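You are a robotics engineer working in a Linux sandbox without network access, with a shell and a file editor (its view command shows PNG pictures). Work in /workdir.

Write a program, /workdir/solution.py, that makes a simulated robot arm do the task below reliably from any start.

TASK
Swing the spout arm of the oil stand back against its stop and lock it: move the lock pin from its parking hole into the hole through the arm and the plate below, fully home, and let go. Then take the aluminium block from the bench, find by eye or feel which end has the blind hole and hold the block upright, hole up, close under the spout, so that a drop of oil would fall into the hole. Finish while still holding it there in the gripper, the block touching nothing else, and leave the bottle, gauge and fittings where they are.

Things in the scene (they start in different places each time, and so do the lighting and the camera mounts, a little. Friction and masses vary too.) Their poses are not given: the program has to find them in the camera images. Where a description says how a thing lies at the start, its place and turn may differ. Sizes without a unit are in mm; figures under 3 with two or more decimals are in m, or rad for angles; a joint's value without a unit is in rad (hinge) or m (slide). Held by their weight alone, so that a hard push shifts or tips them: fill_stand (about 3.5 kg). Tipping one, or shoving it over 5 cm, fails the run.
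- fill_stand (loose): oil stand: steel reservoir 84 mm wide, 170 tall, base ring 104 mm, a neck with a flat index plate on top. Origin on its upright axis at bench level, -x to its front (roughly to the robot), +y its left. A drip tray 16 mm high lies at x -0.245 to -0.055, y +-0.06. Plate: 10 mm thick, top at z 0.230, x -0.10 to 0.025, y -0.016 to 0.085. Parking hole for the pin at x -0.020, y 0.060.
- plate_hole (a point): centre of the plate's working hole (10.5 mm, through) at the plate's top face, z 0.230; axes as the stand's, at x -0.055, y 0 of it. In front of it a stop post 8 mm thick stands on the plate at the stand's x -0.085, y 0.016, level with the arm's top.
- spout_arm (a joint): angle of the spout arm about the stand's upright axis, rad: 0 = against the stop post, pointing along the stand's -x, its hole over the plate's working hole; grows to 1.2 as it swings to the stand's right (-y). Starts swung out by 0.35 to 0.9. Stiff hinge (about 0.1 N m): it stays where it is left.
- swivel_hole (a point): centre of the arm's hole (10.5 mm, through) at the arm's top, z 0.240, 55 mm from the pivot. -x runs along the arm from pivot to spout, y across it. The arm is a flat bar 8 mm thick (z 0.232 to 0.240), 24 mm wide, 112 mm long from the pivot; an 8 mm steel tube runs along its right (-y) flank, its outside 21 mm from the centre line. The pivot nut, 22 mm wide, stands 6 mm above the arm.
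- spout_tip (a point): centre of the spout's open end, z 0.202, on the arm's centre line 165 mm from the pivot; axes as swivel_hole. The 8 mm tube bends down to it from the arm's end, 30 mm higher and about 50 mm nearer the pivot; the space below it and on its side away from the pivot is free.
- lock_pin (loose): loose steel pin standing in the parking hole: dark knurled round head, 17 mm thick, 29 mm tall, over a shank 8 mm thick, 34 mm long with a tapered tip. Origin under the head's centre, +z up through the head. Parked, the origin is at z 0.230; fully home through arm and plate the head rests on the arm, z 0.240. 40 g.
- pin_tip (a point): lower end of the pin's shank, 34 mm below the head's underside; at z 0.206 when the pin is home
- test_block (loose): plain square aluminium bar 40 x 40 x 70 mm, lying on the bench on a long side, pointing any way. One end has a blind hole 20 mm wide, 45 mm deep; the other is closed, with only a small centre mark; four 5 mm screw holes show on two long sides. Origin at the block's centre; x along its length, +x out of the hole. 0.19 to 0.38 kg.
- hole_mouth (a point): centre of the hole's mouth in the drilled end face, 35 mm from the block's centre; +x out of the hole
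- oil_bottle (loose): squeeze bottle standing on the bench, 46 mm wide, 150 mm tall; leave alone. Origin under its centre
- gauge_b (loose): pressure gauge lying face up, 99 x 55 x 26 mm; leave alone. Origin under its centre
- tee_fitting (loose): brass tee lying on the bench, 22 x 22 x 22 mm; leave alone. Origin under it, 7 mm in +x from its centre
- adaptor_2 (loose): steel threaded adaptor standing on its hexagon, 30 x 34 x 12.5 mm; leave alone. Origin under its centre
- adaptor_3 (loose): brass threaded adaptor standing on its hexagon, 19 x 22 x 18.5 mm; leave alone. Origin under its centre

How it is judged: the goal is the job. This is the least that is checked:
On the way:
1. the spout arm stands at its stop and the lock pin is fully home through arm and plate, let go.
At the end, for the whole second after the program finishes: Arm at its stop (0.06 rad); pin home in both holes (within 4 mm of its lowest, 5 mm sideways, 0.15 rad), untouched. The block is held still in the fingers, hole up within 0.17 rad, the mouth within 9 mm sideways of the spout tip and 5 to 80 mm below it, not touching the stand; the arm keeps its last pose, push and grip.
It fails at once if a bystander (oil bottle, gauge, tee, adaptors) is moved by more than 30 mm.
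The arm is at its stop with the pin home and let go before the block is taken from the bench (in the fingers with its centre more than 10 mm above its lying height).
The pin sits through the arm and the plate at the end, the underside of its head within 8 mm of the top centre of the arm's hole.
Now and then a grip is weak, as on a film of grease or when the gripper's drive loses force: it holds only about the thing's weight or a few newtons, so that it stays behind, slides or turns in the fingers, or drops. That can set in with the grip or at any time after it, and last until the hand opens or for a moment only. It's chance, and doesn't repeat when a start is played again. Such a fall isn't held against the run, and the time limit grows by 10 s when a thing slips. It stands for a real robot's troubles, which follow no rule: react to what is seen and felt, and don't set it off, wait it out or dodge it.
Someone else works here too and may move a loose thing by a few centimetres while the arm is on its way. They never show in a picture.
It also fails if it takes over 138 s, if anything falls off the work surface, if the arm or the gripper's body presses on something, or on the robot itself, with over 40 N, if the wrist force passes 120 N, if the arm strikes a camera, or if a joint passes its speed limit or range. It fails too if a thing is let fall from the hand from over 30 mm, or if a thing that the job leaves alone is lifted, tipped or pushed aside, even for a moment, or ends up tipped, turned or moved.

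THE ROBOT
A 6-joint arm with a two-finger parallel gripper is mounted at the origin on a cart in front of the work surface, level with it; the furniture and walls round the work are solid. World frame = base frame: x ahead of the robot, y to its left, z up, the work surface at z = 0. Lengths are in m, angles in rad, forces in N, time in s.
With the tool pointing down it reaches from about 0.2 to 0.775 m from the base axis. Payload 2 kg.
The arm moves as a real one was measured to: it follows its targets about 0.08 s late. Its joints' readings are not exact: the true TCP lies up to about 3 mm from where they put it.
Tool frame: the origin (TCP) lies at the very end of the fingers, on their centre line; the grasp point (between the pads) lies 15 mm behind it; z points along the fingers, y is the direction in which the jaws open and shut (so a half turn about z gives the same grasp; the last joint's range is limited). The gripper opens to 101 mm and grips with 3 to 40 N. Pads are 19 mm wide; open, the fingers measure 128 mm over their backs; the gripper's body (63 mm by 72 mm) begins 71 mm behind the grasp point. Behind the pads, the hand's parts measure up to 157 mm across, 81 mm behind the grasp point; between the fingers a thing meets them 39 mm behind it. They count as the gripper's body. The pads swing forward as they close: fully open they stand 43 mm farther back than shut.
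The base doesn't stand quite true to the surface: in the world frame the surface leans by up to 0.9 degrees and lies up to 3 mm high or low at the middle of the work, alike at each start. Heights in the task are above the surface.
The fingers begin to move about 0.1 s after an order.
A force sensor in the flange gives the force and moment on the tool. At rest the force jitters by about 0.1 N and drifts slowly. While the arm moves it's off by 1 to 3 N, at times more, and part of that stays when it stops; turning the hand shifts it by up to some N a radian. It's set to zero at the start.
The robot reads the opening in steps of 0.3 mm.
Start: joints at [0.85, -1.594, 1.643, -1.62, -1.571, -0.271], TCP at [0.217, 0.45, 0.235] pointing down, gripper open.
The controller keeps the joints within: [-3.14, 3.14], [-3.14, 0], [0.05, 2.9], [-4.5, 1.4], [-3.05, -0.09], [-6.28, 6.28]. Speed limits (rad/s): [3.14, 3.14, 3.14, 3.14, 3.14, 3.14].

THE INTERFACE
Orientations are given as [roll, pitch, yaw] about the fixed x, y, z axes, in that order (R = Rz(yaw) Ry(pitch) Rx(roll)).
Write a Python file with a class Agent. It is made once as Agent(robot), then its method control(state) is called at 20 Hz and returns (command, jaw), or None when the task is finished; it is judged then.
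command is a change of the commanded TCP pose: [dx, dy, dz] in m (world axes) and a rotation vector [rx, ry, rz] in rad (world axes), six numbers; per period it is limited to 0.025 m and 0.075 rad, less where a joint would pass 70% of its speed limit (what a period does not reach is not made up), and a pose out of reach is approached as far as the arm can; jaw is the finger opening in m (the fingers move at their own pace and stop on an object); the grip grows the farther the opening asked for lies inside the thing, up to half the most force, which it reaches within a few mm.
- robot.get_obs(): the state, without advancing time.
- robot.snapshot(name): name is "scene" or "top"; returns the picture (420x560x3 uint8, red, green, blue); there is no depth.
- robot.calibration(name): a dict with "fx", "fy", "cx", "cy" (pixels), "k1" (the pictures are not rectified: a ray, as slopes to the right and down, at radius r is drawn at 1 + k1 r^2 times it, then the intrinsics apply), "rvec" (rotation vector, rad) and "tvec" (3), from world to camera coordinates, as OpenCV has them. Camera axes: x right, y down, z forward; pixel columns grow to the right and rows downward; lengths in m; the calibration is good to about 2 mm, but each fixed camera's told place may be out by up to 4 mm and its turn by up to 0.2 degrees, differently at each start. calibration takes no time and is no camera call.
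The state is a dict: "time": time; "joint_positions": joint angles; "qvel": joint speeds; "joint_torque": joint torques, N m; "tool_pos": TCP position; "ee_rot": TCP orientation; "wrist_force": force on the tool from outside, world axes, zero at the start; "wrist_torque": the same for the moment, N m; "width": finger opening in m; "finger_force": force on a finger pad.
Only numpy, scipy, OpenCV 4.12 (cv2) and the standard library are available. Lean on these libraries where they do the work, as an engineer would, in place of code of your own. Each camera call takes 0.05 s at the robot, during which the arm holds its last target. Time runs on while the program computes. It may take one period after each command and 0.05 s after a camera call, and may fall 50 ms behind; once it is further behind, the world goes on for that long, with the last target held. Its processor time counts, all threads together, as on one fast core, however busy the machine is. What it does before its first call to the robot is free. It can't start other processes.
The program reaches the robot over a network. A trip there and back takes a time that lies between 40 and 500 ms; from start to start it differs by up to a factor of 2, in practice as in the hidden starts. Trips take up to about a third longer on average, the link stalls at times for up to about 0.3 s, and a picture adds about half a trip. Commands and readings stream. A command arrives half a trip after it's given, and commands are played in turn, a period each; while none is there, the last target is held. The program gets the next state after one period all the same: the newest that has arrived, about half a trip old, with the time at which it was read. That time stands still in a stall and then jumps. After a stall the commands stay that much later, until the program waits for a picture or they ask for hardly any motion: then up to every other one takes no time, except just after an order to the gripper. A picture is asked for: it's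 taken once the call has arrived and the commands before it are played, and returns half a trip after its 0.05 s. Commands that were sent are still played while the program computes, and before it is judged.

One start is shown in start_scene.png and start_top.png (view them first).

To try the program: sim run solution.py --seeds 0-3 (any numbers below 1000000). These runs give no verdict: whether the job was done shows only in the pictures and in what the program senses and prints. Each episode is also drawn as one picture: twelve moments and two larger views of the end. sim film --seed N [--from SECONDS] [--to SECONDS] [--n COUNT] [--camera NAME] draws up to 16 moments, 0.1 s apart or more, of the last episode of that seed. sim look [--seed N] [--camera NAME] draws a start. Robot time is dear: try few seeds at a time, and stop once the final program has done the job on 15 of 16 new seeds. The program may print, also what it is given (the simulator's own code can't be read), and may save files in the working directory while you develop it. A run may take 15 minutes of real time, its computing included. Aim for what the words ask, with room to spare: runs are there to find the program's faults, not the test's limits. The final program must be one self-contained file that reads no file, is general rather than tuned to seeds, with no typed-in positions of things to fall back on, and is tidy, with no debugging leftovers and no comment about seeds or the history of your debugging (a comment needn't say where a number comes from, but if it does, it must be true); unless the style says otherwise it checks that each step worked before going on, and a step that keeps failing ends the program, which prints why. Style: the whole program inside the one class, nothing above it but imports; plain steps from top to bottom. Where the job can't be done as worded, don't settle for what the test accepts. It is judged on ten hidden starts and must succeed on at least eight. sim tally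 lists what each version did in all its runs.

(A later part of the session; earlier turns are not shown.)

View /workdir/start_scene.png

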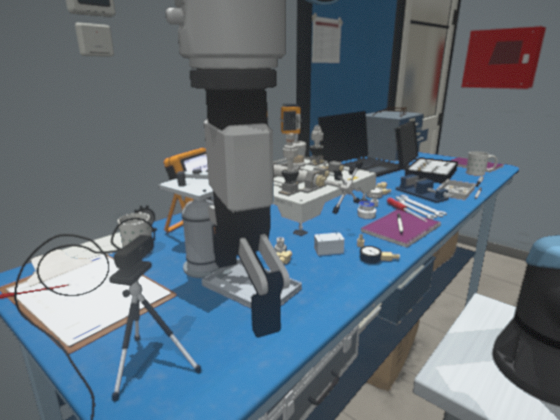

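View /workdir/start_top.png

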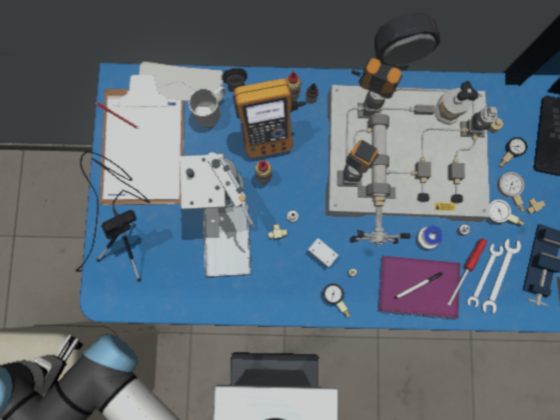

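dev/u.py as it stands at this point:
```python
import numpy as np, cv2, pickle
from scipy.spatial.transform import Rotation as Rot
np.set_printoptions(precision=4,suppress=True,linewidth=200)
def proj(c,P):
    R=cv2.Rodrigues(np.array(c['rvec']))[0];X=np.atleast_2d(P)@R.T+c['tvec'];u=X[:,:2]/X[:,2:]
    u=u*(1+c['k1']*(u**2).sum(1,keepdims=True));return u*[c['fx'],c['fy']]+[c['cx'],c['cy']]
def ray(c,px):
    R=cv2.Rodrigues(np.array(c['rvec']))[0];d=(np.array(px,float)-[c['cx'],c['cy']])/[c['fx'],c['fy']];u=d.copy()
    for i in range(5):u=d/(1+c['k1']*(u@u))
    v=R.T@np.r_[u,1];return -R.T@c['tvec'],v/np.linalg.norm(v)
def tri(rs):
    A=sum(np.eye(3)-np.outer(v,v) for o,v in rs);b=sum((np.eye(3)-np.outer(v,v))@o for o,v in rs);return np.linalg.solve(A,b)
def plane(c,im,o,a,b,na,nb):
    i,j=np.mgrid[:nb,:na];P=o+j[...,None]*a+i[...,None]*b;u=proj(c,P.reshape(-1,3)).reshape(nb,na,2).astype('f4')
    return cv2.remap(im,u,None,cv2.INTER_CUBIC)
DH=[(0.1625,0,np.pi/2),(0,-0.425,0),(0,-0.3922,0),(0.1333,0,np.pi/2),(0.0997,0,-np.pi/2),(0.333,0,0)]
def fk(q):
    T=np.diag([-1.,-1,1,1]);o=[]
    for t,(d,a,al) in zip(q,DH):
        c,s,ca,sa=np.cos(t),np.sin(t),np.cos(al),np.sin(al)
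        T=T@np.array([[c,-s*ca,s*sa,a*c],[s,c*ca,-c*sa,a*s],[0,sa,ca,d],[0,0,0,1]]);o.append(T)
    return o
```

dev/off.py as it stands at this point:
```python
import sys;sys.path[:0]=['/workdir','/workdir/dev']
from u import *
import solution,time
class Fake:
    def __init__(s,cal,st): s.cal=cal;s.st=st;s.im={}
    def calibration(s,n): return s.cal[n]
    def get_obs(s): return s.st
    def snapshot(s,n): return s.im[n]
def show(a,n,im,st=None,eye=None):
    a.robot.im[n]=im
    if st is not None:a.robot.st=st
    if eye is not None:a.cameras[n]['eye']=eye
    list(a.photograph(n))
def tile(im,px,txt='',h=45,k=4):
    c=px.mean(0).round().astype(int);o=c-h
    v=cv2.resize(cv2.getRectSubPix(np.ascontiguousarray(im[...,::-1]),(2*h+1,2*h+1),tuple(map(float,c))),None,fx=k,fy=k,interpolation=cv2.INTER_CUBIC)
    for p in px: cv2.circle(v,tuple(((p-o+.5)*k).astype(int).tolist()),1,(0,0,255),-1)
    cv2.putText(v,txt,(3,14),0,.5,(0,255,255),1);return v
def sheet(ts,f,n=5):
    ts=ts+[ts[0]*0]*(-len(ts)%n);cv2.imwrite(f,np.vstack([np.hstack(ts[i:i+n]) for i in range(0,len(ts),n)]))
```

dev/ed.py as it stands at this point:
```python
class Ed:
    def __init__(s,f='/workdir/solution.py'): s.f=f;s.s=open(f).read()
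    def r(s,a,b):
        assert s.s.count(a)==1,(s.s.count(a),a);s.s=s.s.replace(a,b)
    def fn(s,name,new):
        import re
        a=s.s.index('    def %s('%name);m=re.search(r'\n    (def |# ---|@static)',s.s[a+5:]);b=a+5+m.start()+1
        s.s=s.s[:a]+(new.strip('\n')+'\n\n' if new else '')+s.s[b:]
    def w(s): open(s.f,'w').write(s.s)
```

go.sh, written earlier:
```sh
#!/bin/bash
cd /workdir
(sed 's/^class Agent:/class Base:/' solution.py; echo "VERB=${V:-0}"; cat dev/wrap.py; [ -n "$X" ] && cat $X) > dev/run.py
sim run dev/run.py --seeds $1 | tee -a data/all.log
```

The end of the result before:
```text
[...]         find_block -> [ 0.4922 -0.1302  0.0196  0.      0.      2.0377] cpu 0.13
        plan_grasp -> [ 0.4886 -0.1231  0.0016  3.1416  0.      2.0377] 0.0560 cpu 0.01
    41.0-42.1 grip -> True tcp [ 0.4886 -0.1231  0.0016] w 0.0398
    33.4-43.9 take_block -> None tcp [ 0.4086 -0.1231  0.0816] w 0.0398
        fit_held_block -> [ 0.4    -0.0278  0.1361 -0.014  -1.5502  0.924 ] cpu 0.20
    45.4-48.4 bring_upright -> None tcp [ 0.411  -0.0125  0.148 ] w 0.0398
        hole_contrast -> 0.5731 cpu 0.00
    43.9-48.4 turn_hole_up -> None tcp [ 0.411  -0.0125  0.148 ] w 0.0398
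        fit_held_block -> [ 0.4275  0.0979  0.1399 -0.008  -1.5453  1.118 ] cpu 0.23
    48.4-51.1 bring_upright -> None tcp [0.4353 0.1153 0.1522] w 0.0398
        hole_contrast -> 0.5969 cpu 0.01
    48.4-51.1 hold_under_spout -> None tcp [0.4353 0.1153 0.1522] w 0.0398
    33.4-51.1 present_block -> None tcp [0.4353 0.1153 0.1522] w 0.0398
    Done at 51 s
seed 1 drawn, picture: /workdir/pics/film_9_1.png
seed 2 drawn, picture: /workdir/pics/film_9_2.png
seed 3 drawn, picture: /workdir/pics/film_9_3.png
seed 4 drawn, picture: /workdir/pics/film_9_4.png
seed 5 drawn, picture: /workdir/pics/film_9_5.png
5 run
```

```bash
cd /workdir; sim film --seed 1 --from 38.5 --to 39.3 --n 4 --camera scene; python3 - <<'E'
import sys;sys.path.insert(0,'dev')
from u import *
ts=[]
for k in ('718358','612186','374013'):
    L=pickle.load(open(f'data/r{k}.pkl','rb'));print(len(L['ph']),L['ph'][-1][2]['time'])
    ts.append(np.vstack([cv2.resize(L['ph'][9][1][190:270,325:425],None,fx=6,fy=6,interpolation=cv2.INTER_CUBIC),cv2.resize(L['ph'][10][1][140:250,305:405],None,fx=6,fy=6,interpolation=cv2.INTER_CUBIC)]))
cv2.imwrite('pics/a.png',np.hstack(ts)[...,::-1])
E
```

View /workdir/pics/film_9_1.png

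View /workdir/pics/a.png

```text
picture: /workdir/pics/part_0_1.png
11 36.6333
18 65.4
16 51.075
```

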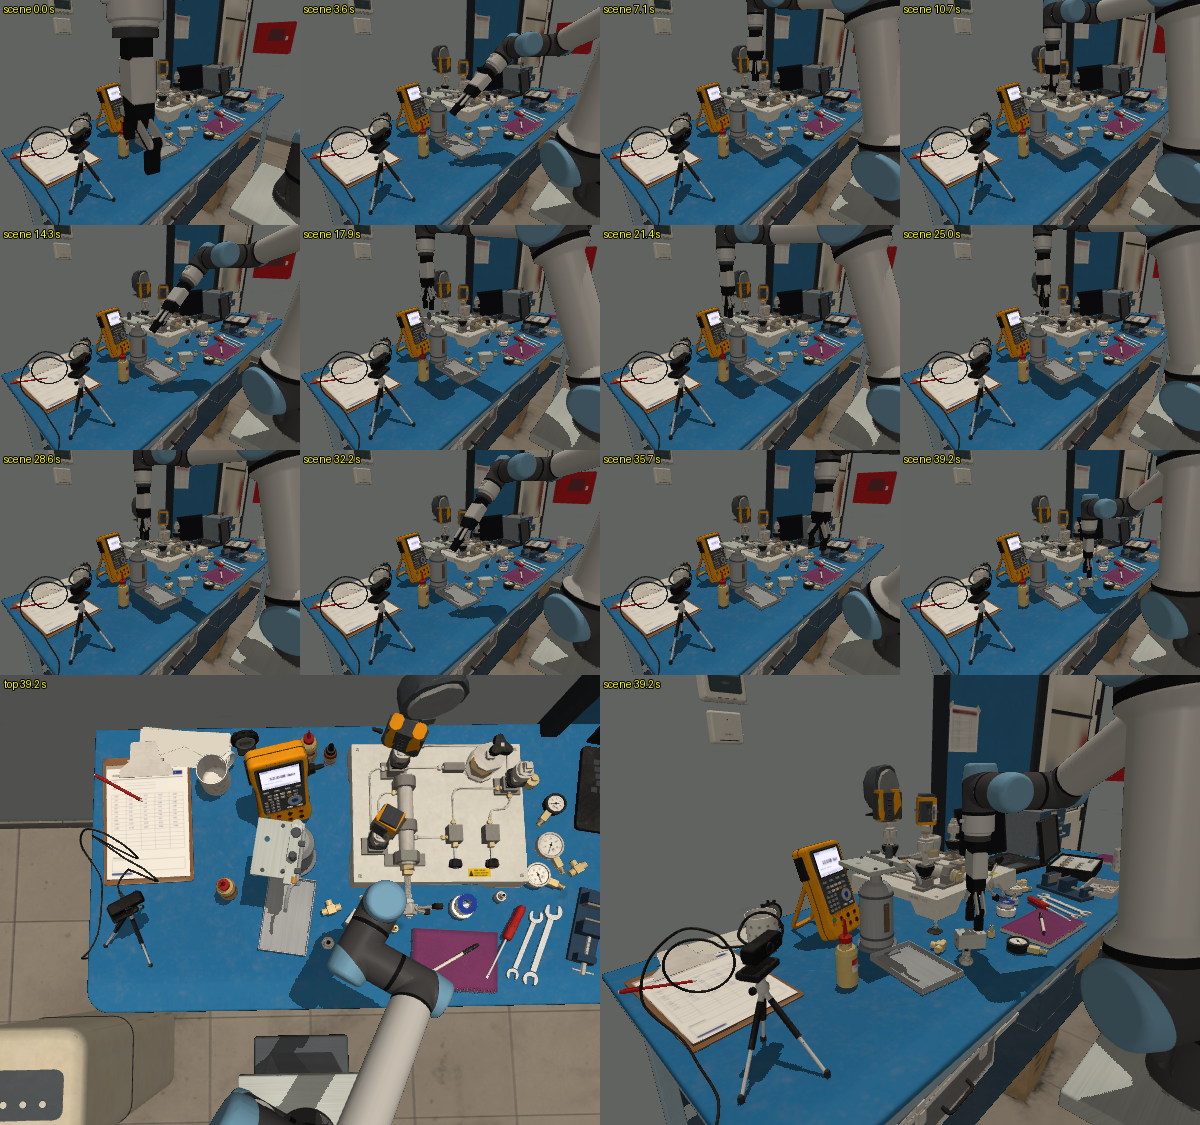

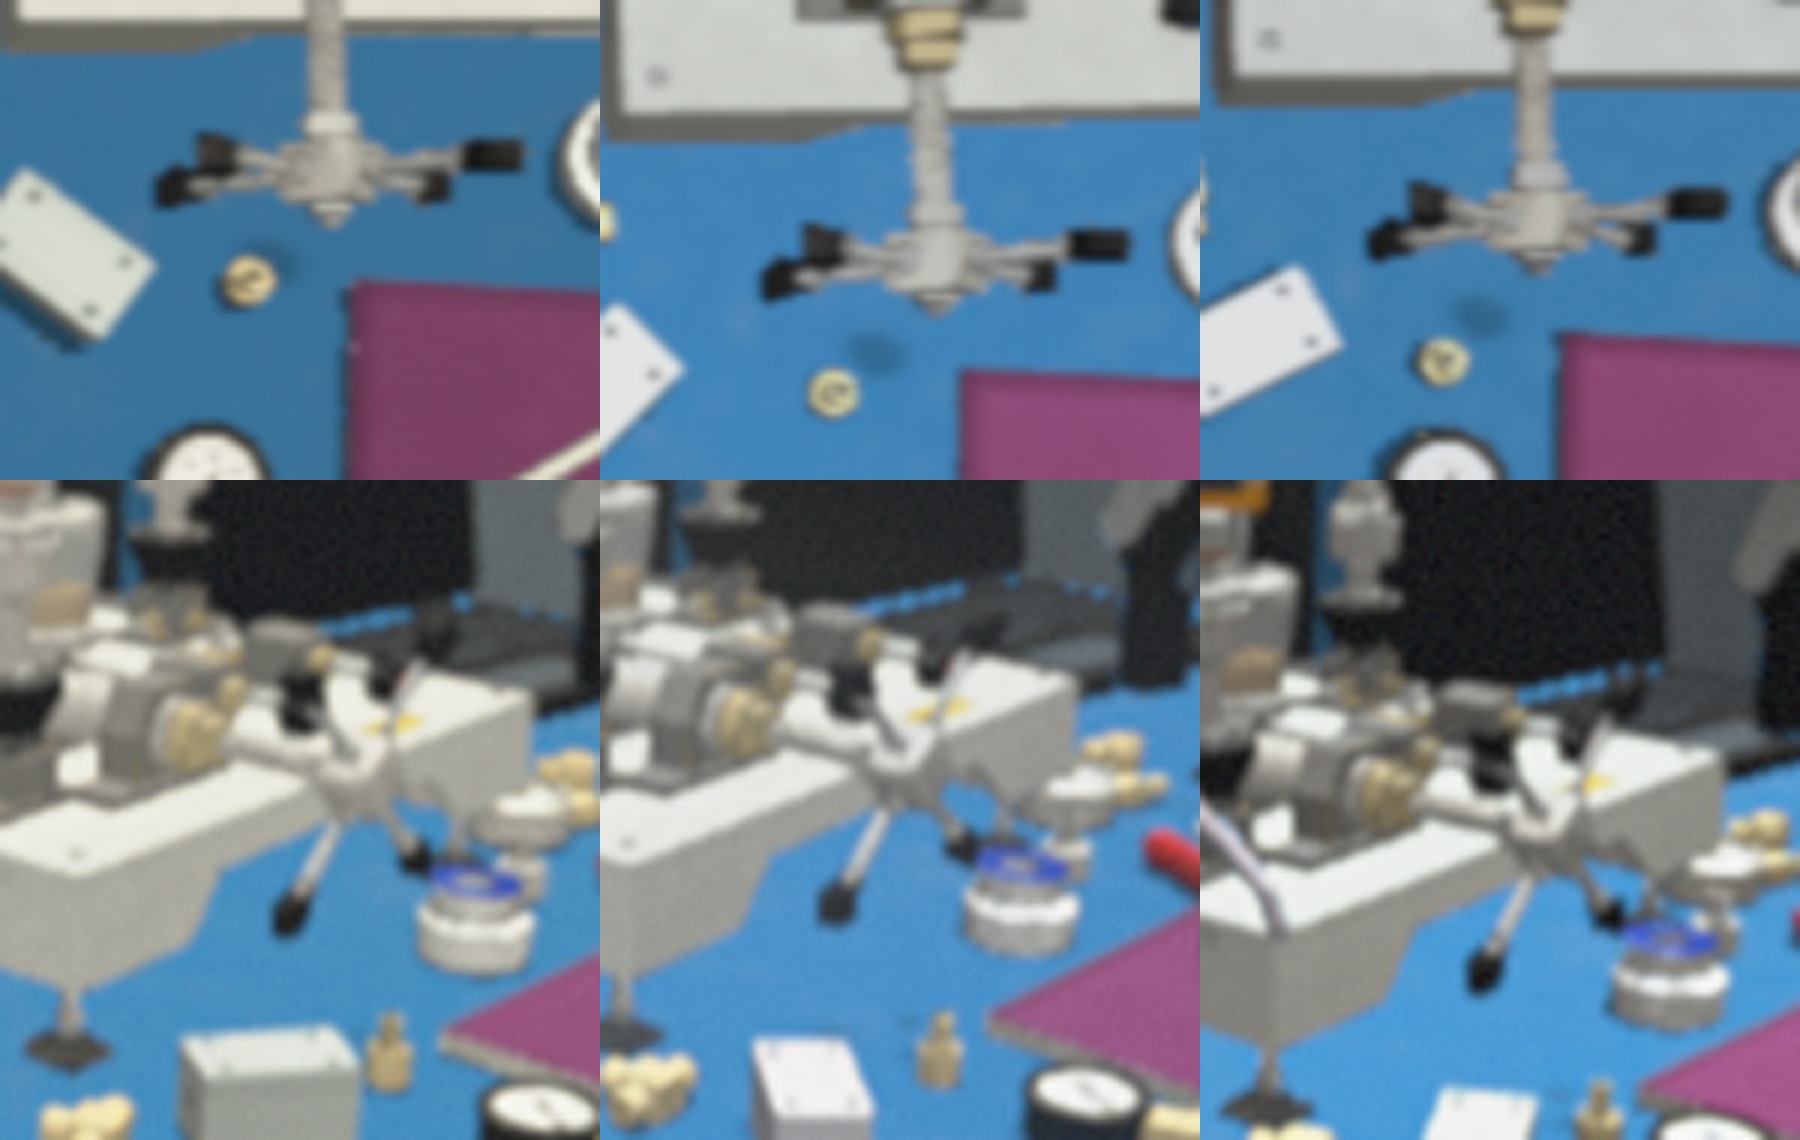

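```bash
cd /workdir; cat > dev/t3.py <<'E'
from off import *
ts=[]
for k in sys.argv[1].split(','):
    L=pickle.load(open(f'data/r{k}.pkl','rb'));a=solution.Agent(Fake(L['cal'],L['ph'][0][2]))
    for p in L['ph'][9:11]:show(a,*p)
    a.find_stand();b=a.find_block();a.room=a.map_room(b);g,op=a.plan_grasp(b)[:2]
    v=L['ph'][9][1][...,::-1].copy();v[a.room['low']<0]=(0,200,0);v[a.room['tall']<0]=(0,0,200)
    v=cv2.addWeighted(v,.4,L['ph'][9][1][...,::-1].copy(),.6,0)
    P=a.at(g,a.lattice([.015,op/2+.03],-.05,-.09)).reshape(-1,3)
    ts.append(tile(v[...,::-1],a.project('top',P),k,55,6));print(k,b[:3,3],'tilt %.2f'%np.arcsin(g[2,0]),(np.linalg.inv(g)@b)[:3,3],op,a.clearance('tall',P[None]).min())
    if k=='718358':
        c={n:dict(L['cal'][n],tvec=-a.cameras[n]['R']@a.cameras[n]['eye']) for n in a.cameras}
        for t,s in (((170,190),(290,918)),((213,155),(303,712)),((330,170),(355,765)),((492,155),(437,625)),((435,185),(415,860))):
            t=(np.array(t)+.5)/6-.5+[325,190];s=(np.array(s)+.5-[0,480])/6-.5+[305,140];X=tri([ray(c['top'],t),ray(c['scene'],s)]);print(X,proj(c['top'],X)-t)
sheet(ts,'pics/a.png',3)
E
python3 dev/t3.py 718358,96159,374013
```

View /workdir/pics/a.png

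View /workdir/pics/part_0_1.png

```text
718358 [ 0.5084 -0.1431  0.0195] tilt 0.00 [-0.     0.    -0.018] 0.056 -0.0013926552420255092
[ 0.5277 -0.184   0.086 ] [[0.121  0.1858]]
[ 0.5284 -0.1867  0.1811] [[0.1175 0.1792]]
[ 0.5287 -0.2381  0.145 ] [[-0.4175 -0.6537]]
[ 0.5237 -0.29    0.202 ] [[0.0579 0.0941]]
[ 0.5285 -0.2949  0.0845] [[-0.0056 -0.0092]]
96159 [ 0.5149 -0.1491  0.0216] tilt -0.25 [ 0.    -0.    -0.016] 0.056 0.020062936768343205
374013 [ 0.4925 -0.1308  0.0194] tilt -0.00 [-0.008  0.    -0.018] 0.056 0.021229940473279085
```

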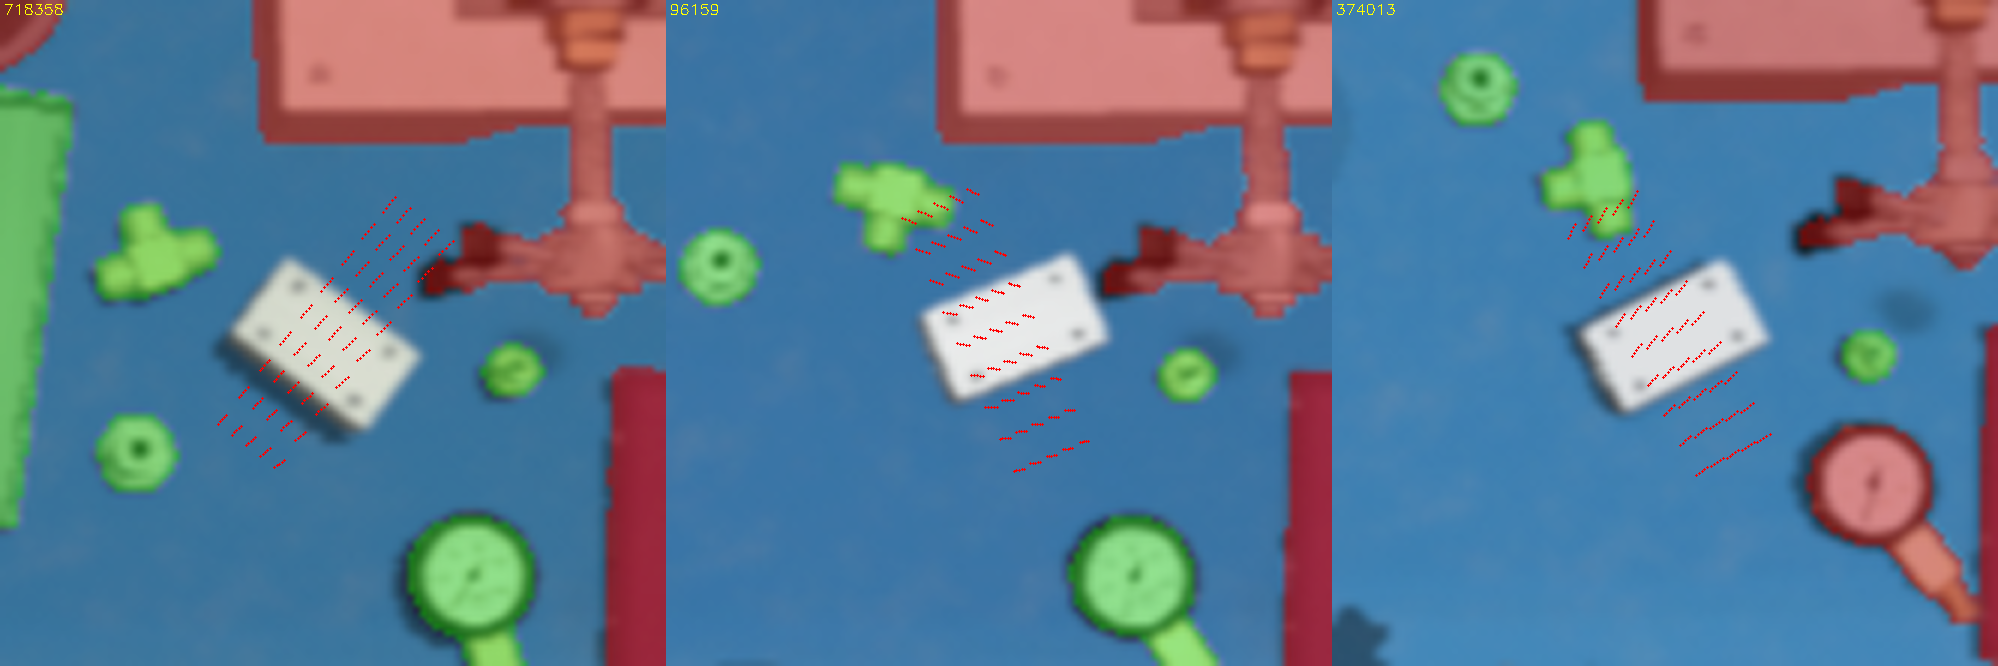

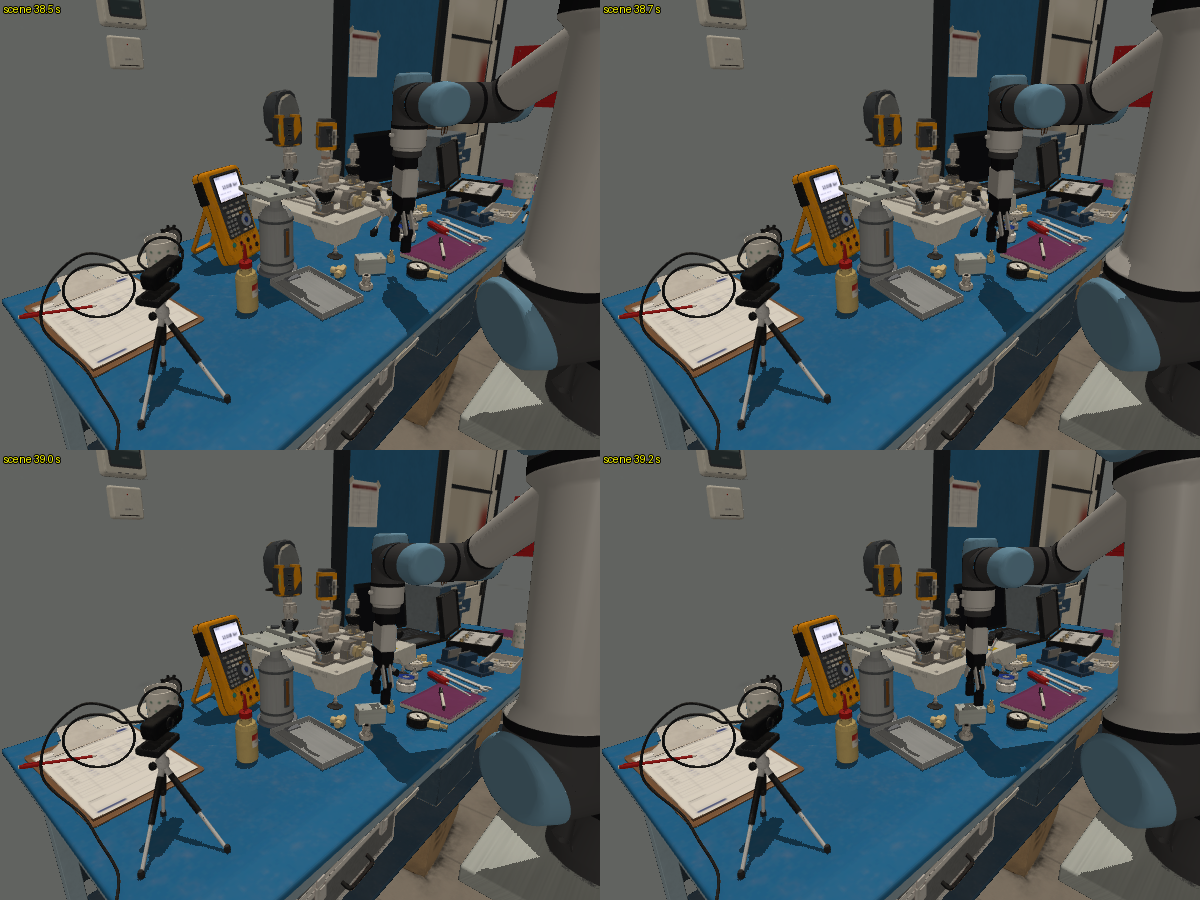

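```bash
cd /workdir; cat > dev/x1.py <<'E'
def job(s):
    yield from s.move(s.hand_pose([0.30,0.1,0.28],1.0))
    yield from s.move(s.hand_pose([0.36,-0.10,0.2],np.pi/2))
    for x,z in ((0.528,0.145),(0.528,0.21),(0.565,0.145)):
        yield from s.move(s.hand_pose([x,-0.135,z],np.pi/2,-0.5))
        yield from s.feel(np.array([0,-0.04,0]),0.006,3)
        yield from s.move(s.hand_pose([x,-0.125,z],np.pi/2,-0.5))
    yield from s.move(s.hand_pose([0.46,-0.125,0.145],np.pi/2,-0.3))
    yield from s.move(s.hand_pose([0.46,-0.18,0.145],0,0.5))
    yield from s.move(s.hand_pose([0.485,-0.18,0.145],0,0.5))
    yield from s.feel(np.array([0.04,0,0]),0.006,3)
    yield from s.shift([-0.02,0,0])
Agent.job=job
E
X=dev/x1.py dev/go.sh 4
```

```text
seed 4: ran (43.88 s)
  peaks (forces smoothed over 0.04 s; joint_speed as a share of its limit): {'wrist_N': 2.39, 'joint_speed': 0.4}
  printed:
    4.0-12.3 feel -> False tcp [ 0.528 -0.175  0.145] w -0.0000
    13.1-21.2 feel -> False tcp [ 0.528 -0.175  0.21 ] w -0.0000
    22.1-30.1 feel -> False tcp [ 0.565 -0.175  0.145] w -0.0000
    33.6-41.7 feel -> False tcp [ 0.525 -0.18   0.145] w -0.0000
    LOG 612186
seed 4 drawn, picture: /workdir/pics/film_10_4.png
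1 run
```

```bash
cd /workdir/dev; python3 - <<'E'
from ed import *
e=Ed()
e.fn('plan_grasp','''
    def plan_grasp(self, block):
        """The entry, hover and grasp poses and the opening: as central and upright as the things around allow."""
        if abs(block[2, 0]) < 0.5:
            heading = (self.yaw(block) + np.pi / 6) % np.pi - np.pi / 6
            holds = itertools.product([heading], (0, 0.1, -0.1, 0.25, -0.25, 0.5, -0.5), np.linspace(-0.021, 0.021, 7))
        else:
            heading = (self.yaw(block @ self.pose(yaw=np.pi / 2)) - 0.3) % (np.pi / 2) + 0.3
            holds = itertools.product([heading, heading + np.pi / 2], (0.85, -0.85), [0.006])
        plans = []
        for (heading, tilt, along), opening in itertools.product(holds, (0.056, 0.050)):
            grasp = self.hand_pose(self.at(block, [along, 0, 0]), heading, tilt) @ self.pose([0, 0, 0.018 - 0.008 * abs(tilt)])
            hover = grasp @ self.pose([0, 0, -0.050 - 0.04 * abs(tilt)])
            fingers = self.lattice([self.PAD / 2, opening / 2 + 0.0135], -0.008, -0.038)
            hand = np.vstack([fingers, self.lattice([0.016, opening / 2 + 0.031], -0.045, -0.09),
                              self.lattice([0.032, 0.036], -0.10, -0.21)])
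            low = self.clearance("low", self.at(grasp, fingers)).min()
            cost = 0.025 * abs(tilt) + 0.3 * abs(along) - 0.2 * opening + self.crowding(low, 0.007)
            for way in ([-0.07, 0, 0.03], [-0.05, 0.05, 0.03], [0, 0.06, 0.03], [0, -0.06, 0.03]):
                entry = self.pose(way) @ hover
                path = [grasp, (grasp + hover) / 2, *np.linspace(hover, entry, 4)]
                tall = self.clearance("tall", np.vstack([self.at(pose, hand) for pose in path]))
                crowding = self.crowding(tall.min(), 0.016) + 0.05 * max(0.06 - tall[-len(hand):].min(), 0)
                plans.append((cost + crowding, entry, hover, grasp, opening))
        return min(plans, key=lambda plan: plan[0])[1:]

    @staticmethod
    def crowding(clearance, wanted):
        """A cost that sets in below the wanted clearance and grows steeply below half of it."""
        return max(wanted - clearance, 0) + 20 * max(wanted / 2 - clearance, 0)
''')
a=e.s.index("        grasp, self.jaw = self.plan_grasp");b=e.s.index("        yield from self.move(entry)")
e.s=e.s[:a]+"        entry, hover, grasp, self.jaw = self.plan_grasp(block)\n"+e.s[b:]
a=e.s.index("        tall = low.copy()");b=e.s.index("        cv2.fillConvexPoly(tall, pixels(self.stand, self.box([-0.169")
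e.s=e.s[:a]+'''        tall = low & (green > 0.7 * red)
        cv2.fillConvexPoly(tall, pixels(self.stand, self.box([-0.255, -0.07, 0], [-0.055, 0.07, 0.016])), 0)
        cv2.fillConvexPoly(tall, pixels(np.eye(4), self.box([0, -0.8, 0], [0.36, 0.8, 0])), 0)  # the robot itself
        _, labels, stats, _ = cv2.connectedComponentsWithStats(tall)
        tall &= stats[labels, cv2.CC_STAT_AREA] > 1500
        red_cap = ((red > 2 * green) & (red > 2 * blue)).astype(np.uint8)
        tall |= low & cv2.dilate(red_cap, np.ones((25, 25), np.uint8))  # the bottle
'''+e.s[b:]
e.r("if not -0.75 < goal[2, 2] < 0.13:","wrist_height = self.at(goal, [0, 0, -self.WRIST_TO_GRASP])[2]\n            if not 0.09 < wrist_height < 0.38:")
e.w()
w=Ed('t3.py');w.r("g,op=a.plan_grasp(b)[:2]","t=time.process_time();en,ho,g,op=a.plan_grasp(b);print((en-ho)[:3,3],time.process_time()-t,a.clearance('low',a.at(g,a.lattice([.0095,op/2+.0135],-.008,-.038))).min())");w.r("if k=='718358'","if 0");w.w()
w=Ed('t2.py');w.r("gr,op=a.plan_grasp(b)","en,ho,gr,op=a.plan_grasp(b);H=np.vstack([a.lattice([.016,op/2+.031],-.045,-.09),a.lattice([.032,.036],-.1,-.21)])");w.r("[('%.2f'%q[0],q[1][:2,3]) for q in r]","b[:2,3],(en-ho)[:2,3],'low %.4f'%a.clearance('low',a.at(gr,a.lattice([.0095,op/2+.0135],-.008,-.038))).min(),'tall',np.array([a.clearance('tall',a.at(p,H)).min() for p in (gr,ho,en)])");w.w()
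E
cd ..; python3 dev/t3.py 718358,96159,374013; python3 dev/t2.py | tail -24
```

```text
[-0.07  0.    0.03] 0.24991201000000007 0.006264807806071668
718358 [ 0.5084 -0.1431  0.0195] tilt 0.50 [ 0.0184  0.     -0.0039] 0.05 -0.00670900204217275
[-0.05  0.05  0.03] 0.2518498300000003 0.01467690964869113
96159 [ 0.5149 -0.1491  0.0216] tilt -0.25 [ 0.    -0.    -0.016] 0.05 0.022763179615082247
[-0.05  0.05  0.03] 0.18041836 0.00815597668082797
374013 [ 0.4925 -0.1308  0.0194] tilt -0.10 [ 0.      0.     -0.0172] 0.056 0.03901855041595358
2 [ 0.4907 -0.111 ] [-0.05  0.05] low 0.0047 tall [0.0306 0.0202 0.0732] 0.73 tilt 0.00 [-0.021  0.    -0.018] 0.056
3 [ 0.5321 -0.143 ] [-0.07  0.  ] low 0.0062 tall [-0.0074 -0.0062  0.0551] 0.71 tilt 0.50 [ 0.0184  0.     -0.0039] 0.05
4 [ 0.5233 -0.0968] [-0.07  0.  ] low 0.0719 tall [0.0294 0.0231 0.0669] 0.73 tilt -0.10 [ 0.      0.     -0.0172] 0.056
5 [ 0.528  -0.1633] [-0.05  0.05] low 0.0091 tall [0.022  0.0167 0.0741] 0.75 tilt -0.25 [-0.0136  0.     -0.0125] 0.056
6 [ 0.4718 -0.1097] [-0.07  0.  ] low 0.0273 tall [0.037  0.0314 0.0714] 0.74 tilt -0.10 [ 0.      0.     -0.0172] 0.056
7 [ 0.4936 -0.1355] [-0.05  0.05] low 0.0083 tall [0.0255 0.0202 0.0537] 0.75 tilt -0.10 [-0.007   0.     -0.0165] 0.056
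8 [ 0.5042 -0.1421] [-0.07  0.  ] low 0.0104 tall [0.0324 0.0344 0.0673] 0.72 tilt -0.25 [ 0.    -0.    -0.016] 0.056
9 [ 0.4679 -0.003 ] [-0.07  0.  ] low 0.0442 tall [0.0258 0.028  0.0563] 0.73 tilt 0.10 [ 0.      0.     -0.0172] 0.056
10 [ 0.427  -0.0511] [-0.07  0.  ] low 0.0511 tall [0.0845 0.0741 0.116 ] 0.75 tilt 0.00 [ 0.     0.    -0.018] 0.056
11 [ 0.5113 -0.15  ] [-0.07  0.  ] low 0.0297 tall [0.0339 0.0316 0.068 ] 0.76 tilt -0.25 [ 0.    -0.    -0.016] 0.056
12 [ 0.441  -0.0055] [-0.07  0.  ] low 0.0734 tall [0.0814 0.0744 0.1235] 0.77 tilt 0.00 [ 0.     0.    -0.018] 0.056
13 [ 0.5174 -0.1167] [-0.07  0.  ] low 0.0286 tall [0.0126 0.0098 0.0111] 0.70 tilt 0.25 [ 0.     0.    -0.016] 0.05
15 [ 0.5188 -0.1016] [-0.07  0.  ] low 0.0336 tall [0.0053 0.0112 0.0777] 0.75 tilt 0.50 [ 0.0184  0.     -0.0039] 0.05
16 [ 0.4815 -0.1473] [-0.07  0.  ] low 0.0478 tall [0.0301 0.0265 0.0881] 0.74 tilt 0.10 [ 0.      0.     -0.0172] 0.056
17 [ 0.4805 -0.1225] [-0.07  0.  ] low 0.0303 tall [0.0231 0.0254 0.0622] 0.72 tilt 0.25 [-0.    -0.    -0.016] 0.056
18 [0.4636 0.0464] [-0.07  0.  ] low 0.0319 tall [0.0403 0.033  0.0876] 0.72 tilt 0.00 [ 0.    -0.    -0.018] 0.056
19 [ 0.5214 -0.1163] [-0.07  0.  ] low 0.0165 tall [0.0158 0.0131 0.0549] 0.76 tilt -0.25 [ 0.0203  0.     -0.0212] 0.056
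20 [0.4717 0.0025] [-0.07  0.  ] low 0.0266 tall [0.0352 0.0288 0.0763] 0.72 tilt 0.00 [-0.     0.    -0.018] 0.056
21 [ 0.539  -0.0151] [-0.07  0.  ] low 0.0216 tall [0.0325 0.031  0.0378] 0.74 tilt -0.00 [ 0.     0.    -0.018] 0.056
22 [ 0.4774 -0.0409] [-0.07  0.  ] low 0.0242 tall [0.0442 0.0422 0.0828] 0.75 tilt 0.00 [ 0.     0.    -0.018] 0.056
23 [ 0.4499 -0.1101] [-0.07  0.  ] low 0.0522 tall [0.0298 0.0207 0.0836] 0.69 tilt 0.00 [ 0.     0.    -0.018] 0.056
24 [ 0.4615 -0.1253] [-0.07  0.  ] low 0.0314 tall [0.0225 0.0178 0.0647] 0.75 tilt -0.10 [ 0.      0.     -0.0172] 0.056
25 [ 0.4253 -0.1779] [-0.07  0.  ] low 0.0131 tall [0.0233 0.0199 0.077 ] 0.76 tilt 0.10 [ 0.      0.     -0.0172] 0.056
26 [ 0.5632 -0.0589] [-0.07  0.  ] low 0.0164 tall [0.0207 0.0161 0.0287] 0.64 tilt 0.25 [-0.     0.    -0.016] 0.05
```

```bash
cd /workdir/dev; python3 - <<'E'
from ed import *
e=Ed()
e.fn('clearance','''
    def clearance(self, kind, points):
        """How far, in plan, the points are from the "low" or the "tall" things."""
        camera, level = self.cameras["top"], self.LEVELS[kind]
        pixels = self.sample("top", self.room[kind], points * [1, 1, 0] + level * self.UP)
        return pixels * (camera["eye"][2] - level) / camera["fx"]
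''')
e.r('''        cv2.fillConvexPoly(tall, pixels(self.stand, self.box([-0.169, -0.004, 0.202], [0, 0.004, 0.240])), 1)
''','''        for near, far in (([-0.169, -0.004, 0], [0, 0.004, 0]), ([-0.112, -0.021, 0], [0.025, 0.085, 0])):
            cv2.fillConvexPoly(tall, pixels(self.stand, self.box(near, far) + self.LEVELS["tall"] * self.UP), 1)
''')
e.r('''    # How the inside''','''    # The heights at which the top picture's small things and its furniture are taken to be.
    LEVELS = {"low": 0.02, "tall": 0.12}

    # How the inside''')
e.r('spots + 0.15 * self.UP','spots')
e.r("back:front:5j","back:front:3j");e.r("reshape(3, -1, 5)","reshape(3, -1, 3)")
e.r("0.05 * max(0.06 - tall[-len(hand):].min(), 0)","0.05 * max(0.04 - tall[-len(hand):].min(), 0)")
e.w()
E
cd ..; python3 dev/t3.py 718358,96159,374013; python3 dev/t2.py | tail -24
```

```text
[-0.05  0.05  0.03] 0.23780277000000005 0.027892553912464906
718358 [ 0.5084 -0.1431  0.0195] tilt 0.00 [-0.021  0.    -0.018] 0.056 0.005541655966465214
[-0.07  0.    0.03] 0.24034388999999967 0.011435260498467393
96159 [ 0.5149 -0.1491  0.0216] tilt 0.00 [-0.021  0.    -0.018] 0.056 0.01666896537563593
[-0.07  0.    0.03] 0.16719874000000035 0.010131802174685763
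374013 [ 0.4925 -0.1308  0.0194] tilt -0.00 [ 0.     0.    -0.018] 0.056 0.030021695972402875
2 [ 0.4907 -0.111 ] [-0.07  0.  ] low 0.0067 tall [0.0284 0.0284 0.0784] 0.73 tilt 0.00 [-0.021  0.    -0.018] 0.056
3 [ 0.5321 -0.143 ] [-0.05  0.05] low 0.0292 tall [0.0057 0.0057 0.0531] 0.71 tilt -0.00 [-0.021  0.    -0.018] 0.05
4 [ 0.5233 -0.0968] [-0.07  0.  ] low 0.0748 tall [0.0321 0.0321 0.082 ] 0.73 tilt 0.00 [-0.     0.    -0.018] 0.056
5 [ 0.528  -0.1633] [-0.07  0.  ] low 0.0139 tall [0.0148 0.0148 0.0442] 0.75 tilt 0.00 [-0.021 -0.    -0.018] 0.05
6 [ 0.4718 -0.1097] [-0.07  0.  ] low 0.0292 tall [0.0376 0.0376 0.0835] 0.74 tilt 0.00 [ 0.     0.    -0.018] 0.056
7 [ 0.4936 -0.1355] [-0.07  0.  ] low 0.0100 tall [0.0199 0.0199 0.0571] 0.75 tilt 0.00 [ 0.     0.    -0.018] 0.056
8 [ 0.5042 -0.1421] [-0.07  0.  ] low 0.0109 tall [0.017  0.0222 0.0628] 0.72 tilt -0.10 [ 0.      0.     -0.0172] 0.056
9 [ 0.4679 -0.003 ] [-0.07  0.  ] low 0.0445 tall [0.017 0.017 0.047] 0.73 tilt 0.00 [ 0.     0.    -0.018] 0.056
10 [ 0.427  -0.0511] [-0.07  0.  ] low 0.0542 tall [0.1017 0.1017 0.144 ] 0.75 tilt 0.00 [ 0.     0.    -0.018] 0.056
11 [ 0.5113 -0.15  ] [-0.07  0.  ] low 0.0316 tall [0.019  0.019  0.0565] 0.76 tilt -0.00 [-0.007  0.    -0.018] 0.056
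12 [ 0.441  -0.0055] [-0.07  0.  ] low 0.0766 tall [0.0865 0.0865 0.1364] 0.77 tilt 0.00 [ 0.     0.    -0.018] 0.056
13 [ 0.5174 -0.1167] [-0.07  0.  ] low 0.0265 tall [0.0106 0.0106 0.0106] 0.70 tilt 0.00 [ 0.    -0.    -0.018] 0.056
15 [ 0.5188 -0.1016] [-0.07  0.  ] low 0.0439 tall [0.0137 0.0137 0.024 ] 0.75 tilt 0.00 [ 0.    -0.    -0.018] 0.05
16 [ 0.4815 -0.1473] [-0.07  0.  ] low 0.0520 tall [0.0278 0.0278 0.0963] 0.74 tilt 0.00 [ 0.     0.    -0.018] 0.056
17 [ 0.4805 -0.1225] [-0.07  0.  ] low 0.0236 tall [0.0162 0.0162 0.0541] 0.72 tilt 0.00 [ 0.014  0.    -0.018] 0.056
18 [0.4636 0.0464] [-0.07  0.  ] low 0.0337 tall [0.0546 0.0546 0.1099] 0.72 tilt 0.00 [ 0.    -0.    -0.018] 0.056
19 [ 0.5214 -0.1163] [-0.07  0.  ] low 0.0100 tall [0.0156 0.0156 0.0578] 0.76 tilt 0.00 [-0.     0.    -0.018] 0.05
20 [0.4717 0.0025] [-0.07  0.  ] low 0.0266 tall [0.0315 0.0315 0.0837] 0.72 tilt 0.00 [-0.     0.    -0.018] 0.056
21 [ 0.539  -0.0151] [-0.07  0.  ] low 0.0244 tall [0.0316 0.0316 0.0408] 0.74 tilt -0.00 [ 0.     0.    -0.018] 0.056
22 [ 0.4774 -0.0409] [-0.07  0.  ] low 0.0255 tall [0.0515 0.0515 0.0948] 0.75 tilt 0.00 [ 0.     0.    -0.018] 0.056
23 [ 0.4499 -0.1101] [-0.07  0.  ] low 0.0557 tall [0.0354 0.0354 0.0932] 0.69 tilt 0.00 [ 0.     0.    -0.018] 0.056
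24 [ 0.4615 -0.1253] [-0.07  0.  ] low 0.0325 tall [0.0222 0.0222 0.0753] 0.75 tilt -0.00 [ 0.    -0.    -0.018] 0.056
25 [ 0.4253 -0.1779] [-0.07  0.  ] low 0.0146 tall [0.016  0.016  0.0856] 0.76 tilt 0.00 [-0.    -0.    -0.018] 0.056
26 [ 0.5632 -0.0589] [-0.07  0.  ] low 0.0142 tall [0.0191 0.0191 0.0273] 0.64 tilt 0.00 [ 0.014  0.    -0.018] 0.056
```

```bash
cd /workdir; cat > dev/q.sh <<'E'
#!/bin/bash
/workdir/dev/go.sh $1 | grep -vE "confirm_stand|release|swing_arm|insert_pin|lock_arm|bring_upright|turn_hole_up|hold_under|present_block|printed:|survey_stand|find_pin -> (parked|home)|grip -> True|take_pin -> True|feel ->.* w (-?0.0000|0.01[56])|take_block|drawn"
E
chmod +x dev/q.sh; dev/q.sh 1; dev/q.sh 9-14
```

```text
seed 1: ran (59.49 s, 2.31 s of it while the program computed)
  peaks (forces smoothed over 0.04 s; joint_speed as a share of its limit): {'wrist_N': 6.21, 'joint_speed': 0.52}
    LOG 718358
        find_block -> [ 0.5087 -0.1431  0.0197  0.      0.      0.8927] cpu 0.15
        plan_grasp -> [ 0.4719 -0.0767  0.0817  3.1416  0.      0.8927] [ 0.5219 -0.1267  0.0517  3.1416  0.      0.8927] [ 0.5219 -0.1267  0.0017  3.1416  0.      0.8927] 0.0560 cpu 0.09
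        fit_held_block -> [ 0.449  -0.0829  0.1383 -3.1369 -1.5126 -2.2963] cpu 0.24
        hole_contrast -> 0.0911 cpu 0.02
        fit_held_block -> [ 0.4489 -0.0828  0.1383 -3.0729 -1.5663 -2.3604] cpu 0.24
        hole_contrast -> 0.5675 cpu 0.01
        fit_held_block -> [ 0.5166  0.0424  0.1623 -3.1376 -1.5538 -2.2558] cpu 0.21
        fit_held_block -> [ 0.5187  0.0424  0.1406 -3.0329 -1.5703 -2.3604] cpu 0.18
        hole_contrast -> 0.4187 cpu 0.01
    Done at 58 s
1 run
seed 9: ran (73.21 s, 2.27 s of it while the program computed)
  peaks (forces smoothed over 0.04 s; joint_speed as a share of its limit): {'wrist_N': 4.64, 'joint_speed': 0.52}; upsets: ['test_block was moved 22 mm at 41.7 s']
    LOG 294226
        find_block -> [ 0.5084 -0.1282  0.0178  0.      0.      2.1795] cpu 0.15
        plan_grasp -> [ 0.4344 -0.1224  0.0798  3.1416  0.      2.1795] [ 0.5044 -0.1224  0.0498  3.1416  0.      2.1795] [ 0.5044 -0.1224 -0.0002  3.1416  0.      2.1795] 0.0560 cpu 0.09
    Setback at 45 s: the block has been moved
        find_block -> [ 0.4896 -0.139   0.0169  0.      0.      2.1828] cpu 0.15
        plan_grasp -> [ 0.4196 -0.139   0.0789  3.1416  0.      2.1828] [ 0.4896 -0.139   0.0489  3.1416  0.      2.1828] [ 0.4896 -0.139  -0.0011  3.1416  0.      2.1828] 0.0560 cpu 0.10
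        fit_held_block -> [ 0.3971 -0.011   0.1368 -0.0172 -1.5497  0.9672] cpu 0.23
        hole_contrast -> 0.1049 cpu 0.02
        fit_held_block -> [ 0.3988 -0.0072  0.1359 -0.0209 -1.5541  0.9709] cpu 0.21
        hole_contrast -> 0.6156 cpu 0.01
        fit_held_block -> [ 0.4293  0.1173  0.1403 -0.3037 -1.57    1.4537] cpu 0.20
        hole_contrast -> 0.6197 cpu 0.00
    Done at 71 s
seed 10: ran (56.35 s, 1.79 s of it while the program computed)
  peaks (forces smoothed over 0.04 s; joint_speed as a share of its limit): {'wrist_N': 5.6, 'joint_speed': 0.53}
    LOG 621276
        find_block -> [ 0.4286 -0.0206  0.0169  0.      0.      1.7678] cpu 0.15
        plan_grasp -> [ 0.3586 -0.0206  0.0789  3.1416  0.      1.7678] [ 0.4286 -0.0206  0.0489  3.1416  0.      1.7678] [ 0.4286 -0.0206 -0.0011  3.1416  0.      1.7678] 0.0560 cpu 0.09
        fit_held_block -> [ 0.3985  0.0327  0.1373 -0.0411 -1.5632  1.0911] cpu 0.23
        hole_contrast -> 0.5252 cpu 0.01
        fit_held_block -> [ 0.4425  0.1598  0.1416 -3.1256 -1.5624 -1.9876] cpu 0.21
        hole_contrast -> 0.5286 cpu 0.01
    Done at 55 s
seed 11: ran (67.9 s, 2.11 s of it while the program computed)
  peaks (forces smoothed over 0.04 s; joint_speed as a share of its limit): {'wrist_N': 5.41, 'joint_speed': 0.53}
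    LOG 556737
        find_block -> [ 0.5377 -0.1052  0.0194  0.      0.      0.0841] cpu 0.16
        plan_grasp -> [ 0.4607 -0.1058  0.0814  3.1416  0.      0.0841] [ 0.5307 -0.1058  0.0514  3.1416  0.      0.0841] [ 0.5307 -0.1058  0.0014  3.1416  0.      0.0841] 0.0500 cpu 0.10
        fit_held_block -> [ 0.3994 -0.0233  0.1371 -2.7908 -1.5697 -2.5824] cpu 0.22
        hole_contrast -> 0.1406 cpu 0.03
        fit_held_block -> [ 0.4011 -0.0226  0.1347 -0.0125 -1.5403  0.9225] cpu 0.22
        hole_contrast -> 0.4958 cpu 0.01
        fit_held_block -> [ 0.4278  0.1037  0.1403 -0.013  -1.5482  1.1429] cpu 0.23
        hole_contrast -> 0.5054 cpu 0.01
    Done at 66 s
seed 12: ran (73.67 s, 2.41 s of it while the program computed)
  peaks (forces smoothed over 0.04 s; joint_speed as a share of its limit): {'wrist_N': 5.47, 'joint_speed': 0.53}
    LOG 435967
        find_block -> [ 0.5185 -0.1065  0.0199  0.      0.      0.6205] cpu 0.16
        plan_grasp -> [ 0.4485 -0.1065  0.0819  3.1416  0.      0.6205] [ 0.5185 -0.1065  0.0519  3.1416  0.      0.6205] [ 0.5185 -0.1065  0.0019  3.1416  0.      0.6205] 0.0500 cpu 0.10
    Setback at 48 s: the block stayed behind
        find_block -> [ 0.5146 -0.1008  0.0198  0.      0.      0.6363] cpu 0.14
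        plan_grasp -> [ 0.4446 -0.1008  0.0818  3.1416  0.      0.6363] [ 0.5146 -0.1008  0.0518  3.1416  0.      0.6363] [ 0.5146 -0.1008  0.0018  3.1416  0.      0.6363] 0.0560 cpu 0.09
        fit_held_block -> [ 0.3989 -0.0245  0.1386 -3.088  -1.564  -2.2852] cpu 0.19
        hole_contrast -> 0.1268 cpu 0.02
        fit_held_block -> [ 0.3992 -0.0232  0.1384 -0.0981 -1.567   1.0081] cpu 0.21
        hole_contrast -> 0.5367 cpu 0.01
        fit_held_block -> [ 0.4289  0.1016  0.1412 -0.0175 -1.5551  1.1275] cpu 0.22
        hole_contrast -> 0.5428 cpu 0.01
    Done at 72 s
seed 13: ran (67.42 s, 2.17 s of it while the program computed)
  peaks (forces smoothed over 0.04 s; joint_speed as a share of its limit): {'wrist_N': 5.56, 'joint_speed': 0.59}; upsets: ['test_block was moved 32 mm at 42.2 s']
    LOG 354984
        find_block -> [ 0.4581 -0.1299  0.0194  0.      0.      3.1247] cpu 0.12
        plan_grasp -> [ 0.3881 -0.1299  0.0814  3.1416  0.     -0.0169] [ 0.4581 -0.1299  0.0514  3.1416  0.     -0.0169] [ 0.4581 -0.1299  0.0014  3.1416  0.     -0.0169] 0.0560 cpu 0.08
    Setback at 46 s: the block has been moved
        find_block -> [ 0.4411 -0.1572  0.0183  0.      0.     -3.1371] cpu 0.15
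        plan_grasp -> [ 0.3711 -0.1572  0.0803  3.1416  0.      0.0044] [ 0.4411 -0.1572  0.0503  3.1416  0.      0.0044] [ 0.4411 -0.1572  0.0003  3.1416  0.      0.0044] 0.0560 cpu 0.09
        fit_held_block -> [ 0.445   0.0861  0.1409 -3.1006 -1.5659 -2.1326] cpu 0.21
        hole_contrast -> 0.5642 cpu 0.01
        fit_held_block -> [ 0.5149  0.2151  0.1431  0.0122 -1.5642  1.2778] cpu 0.18
        hole_contrast -> 0.5926 cpu 0.01
    Done at 66 s
seed 14: ran (63.83 s, 2.08 s of it while the program computed)
  peaks (forces smoothed over 0.04 s; joint_speed as a share of its limit): {'wrist_N': 6.39, 'joint_speed': 0.58}
    LOG 217791
        find_block -> [ 0.4933 -0.1109  0.0186  0.      0.      0.1756] cpu 0.14
        plan_grasp -> [ 0.4233 -0.1109  0.0806  3.1416  0.      0.1756] [ 0.4933 -0.1109  0.0506  3.1416  0.      0.1756] [ 0.4933 -0.1109  0.0006  3.1416  0.      0.1756] 0.0500 cpu 0.09
        fit_held_block -> [ 0.3989 -0.0553  0.1378 -0.0785 -1.5661  0.9284] cpu 0.23
        hole_contrast -> 0.1111 cpu 0.02
        fit_held_block -> [ 0.3996 -0.0539  0.1365 -0.0193 -1.5519  0.8693] cpu 0.19
        hole_contrast -> 0.5612 cpu 0.01
        fit_held_block -> [ 0.4172  0.0711  0.1413 -2.8527 -1.5697 -2.3405] cpu 0.19
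        hole_contrast -> 0.5832 cpu 0.01
    Done at 62 s
6 run
```

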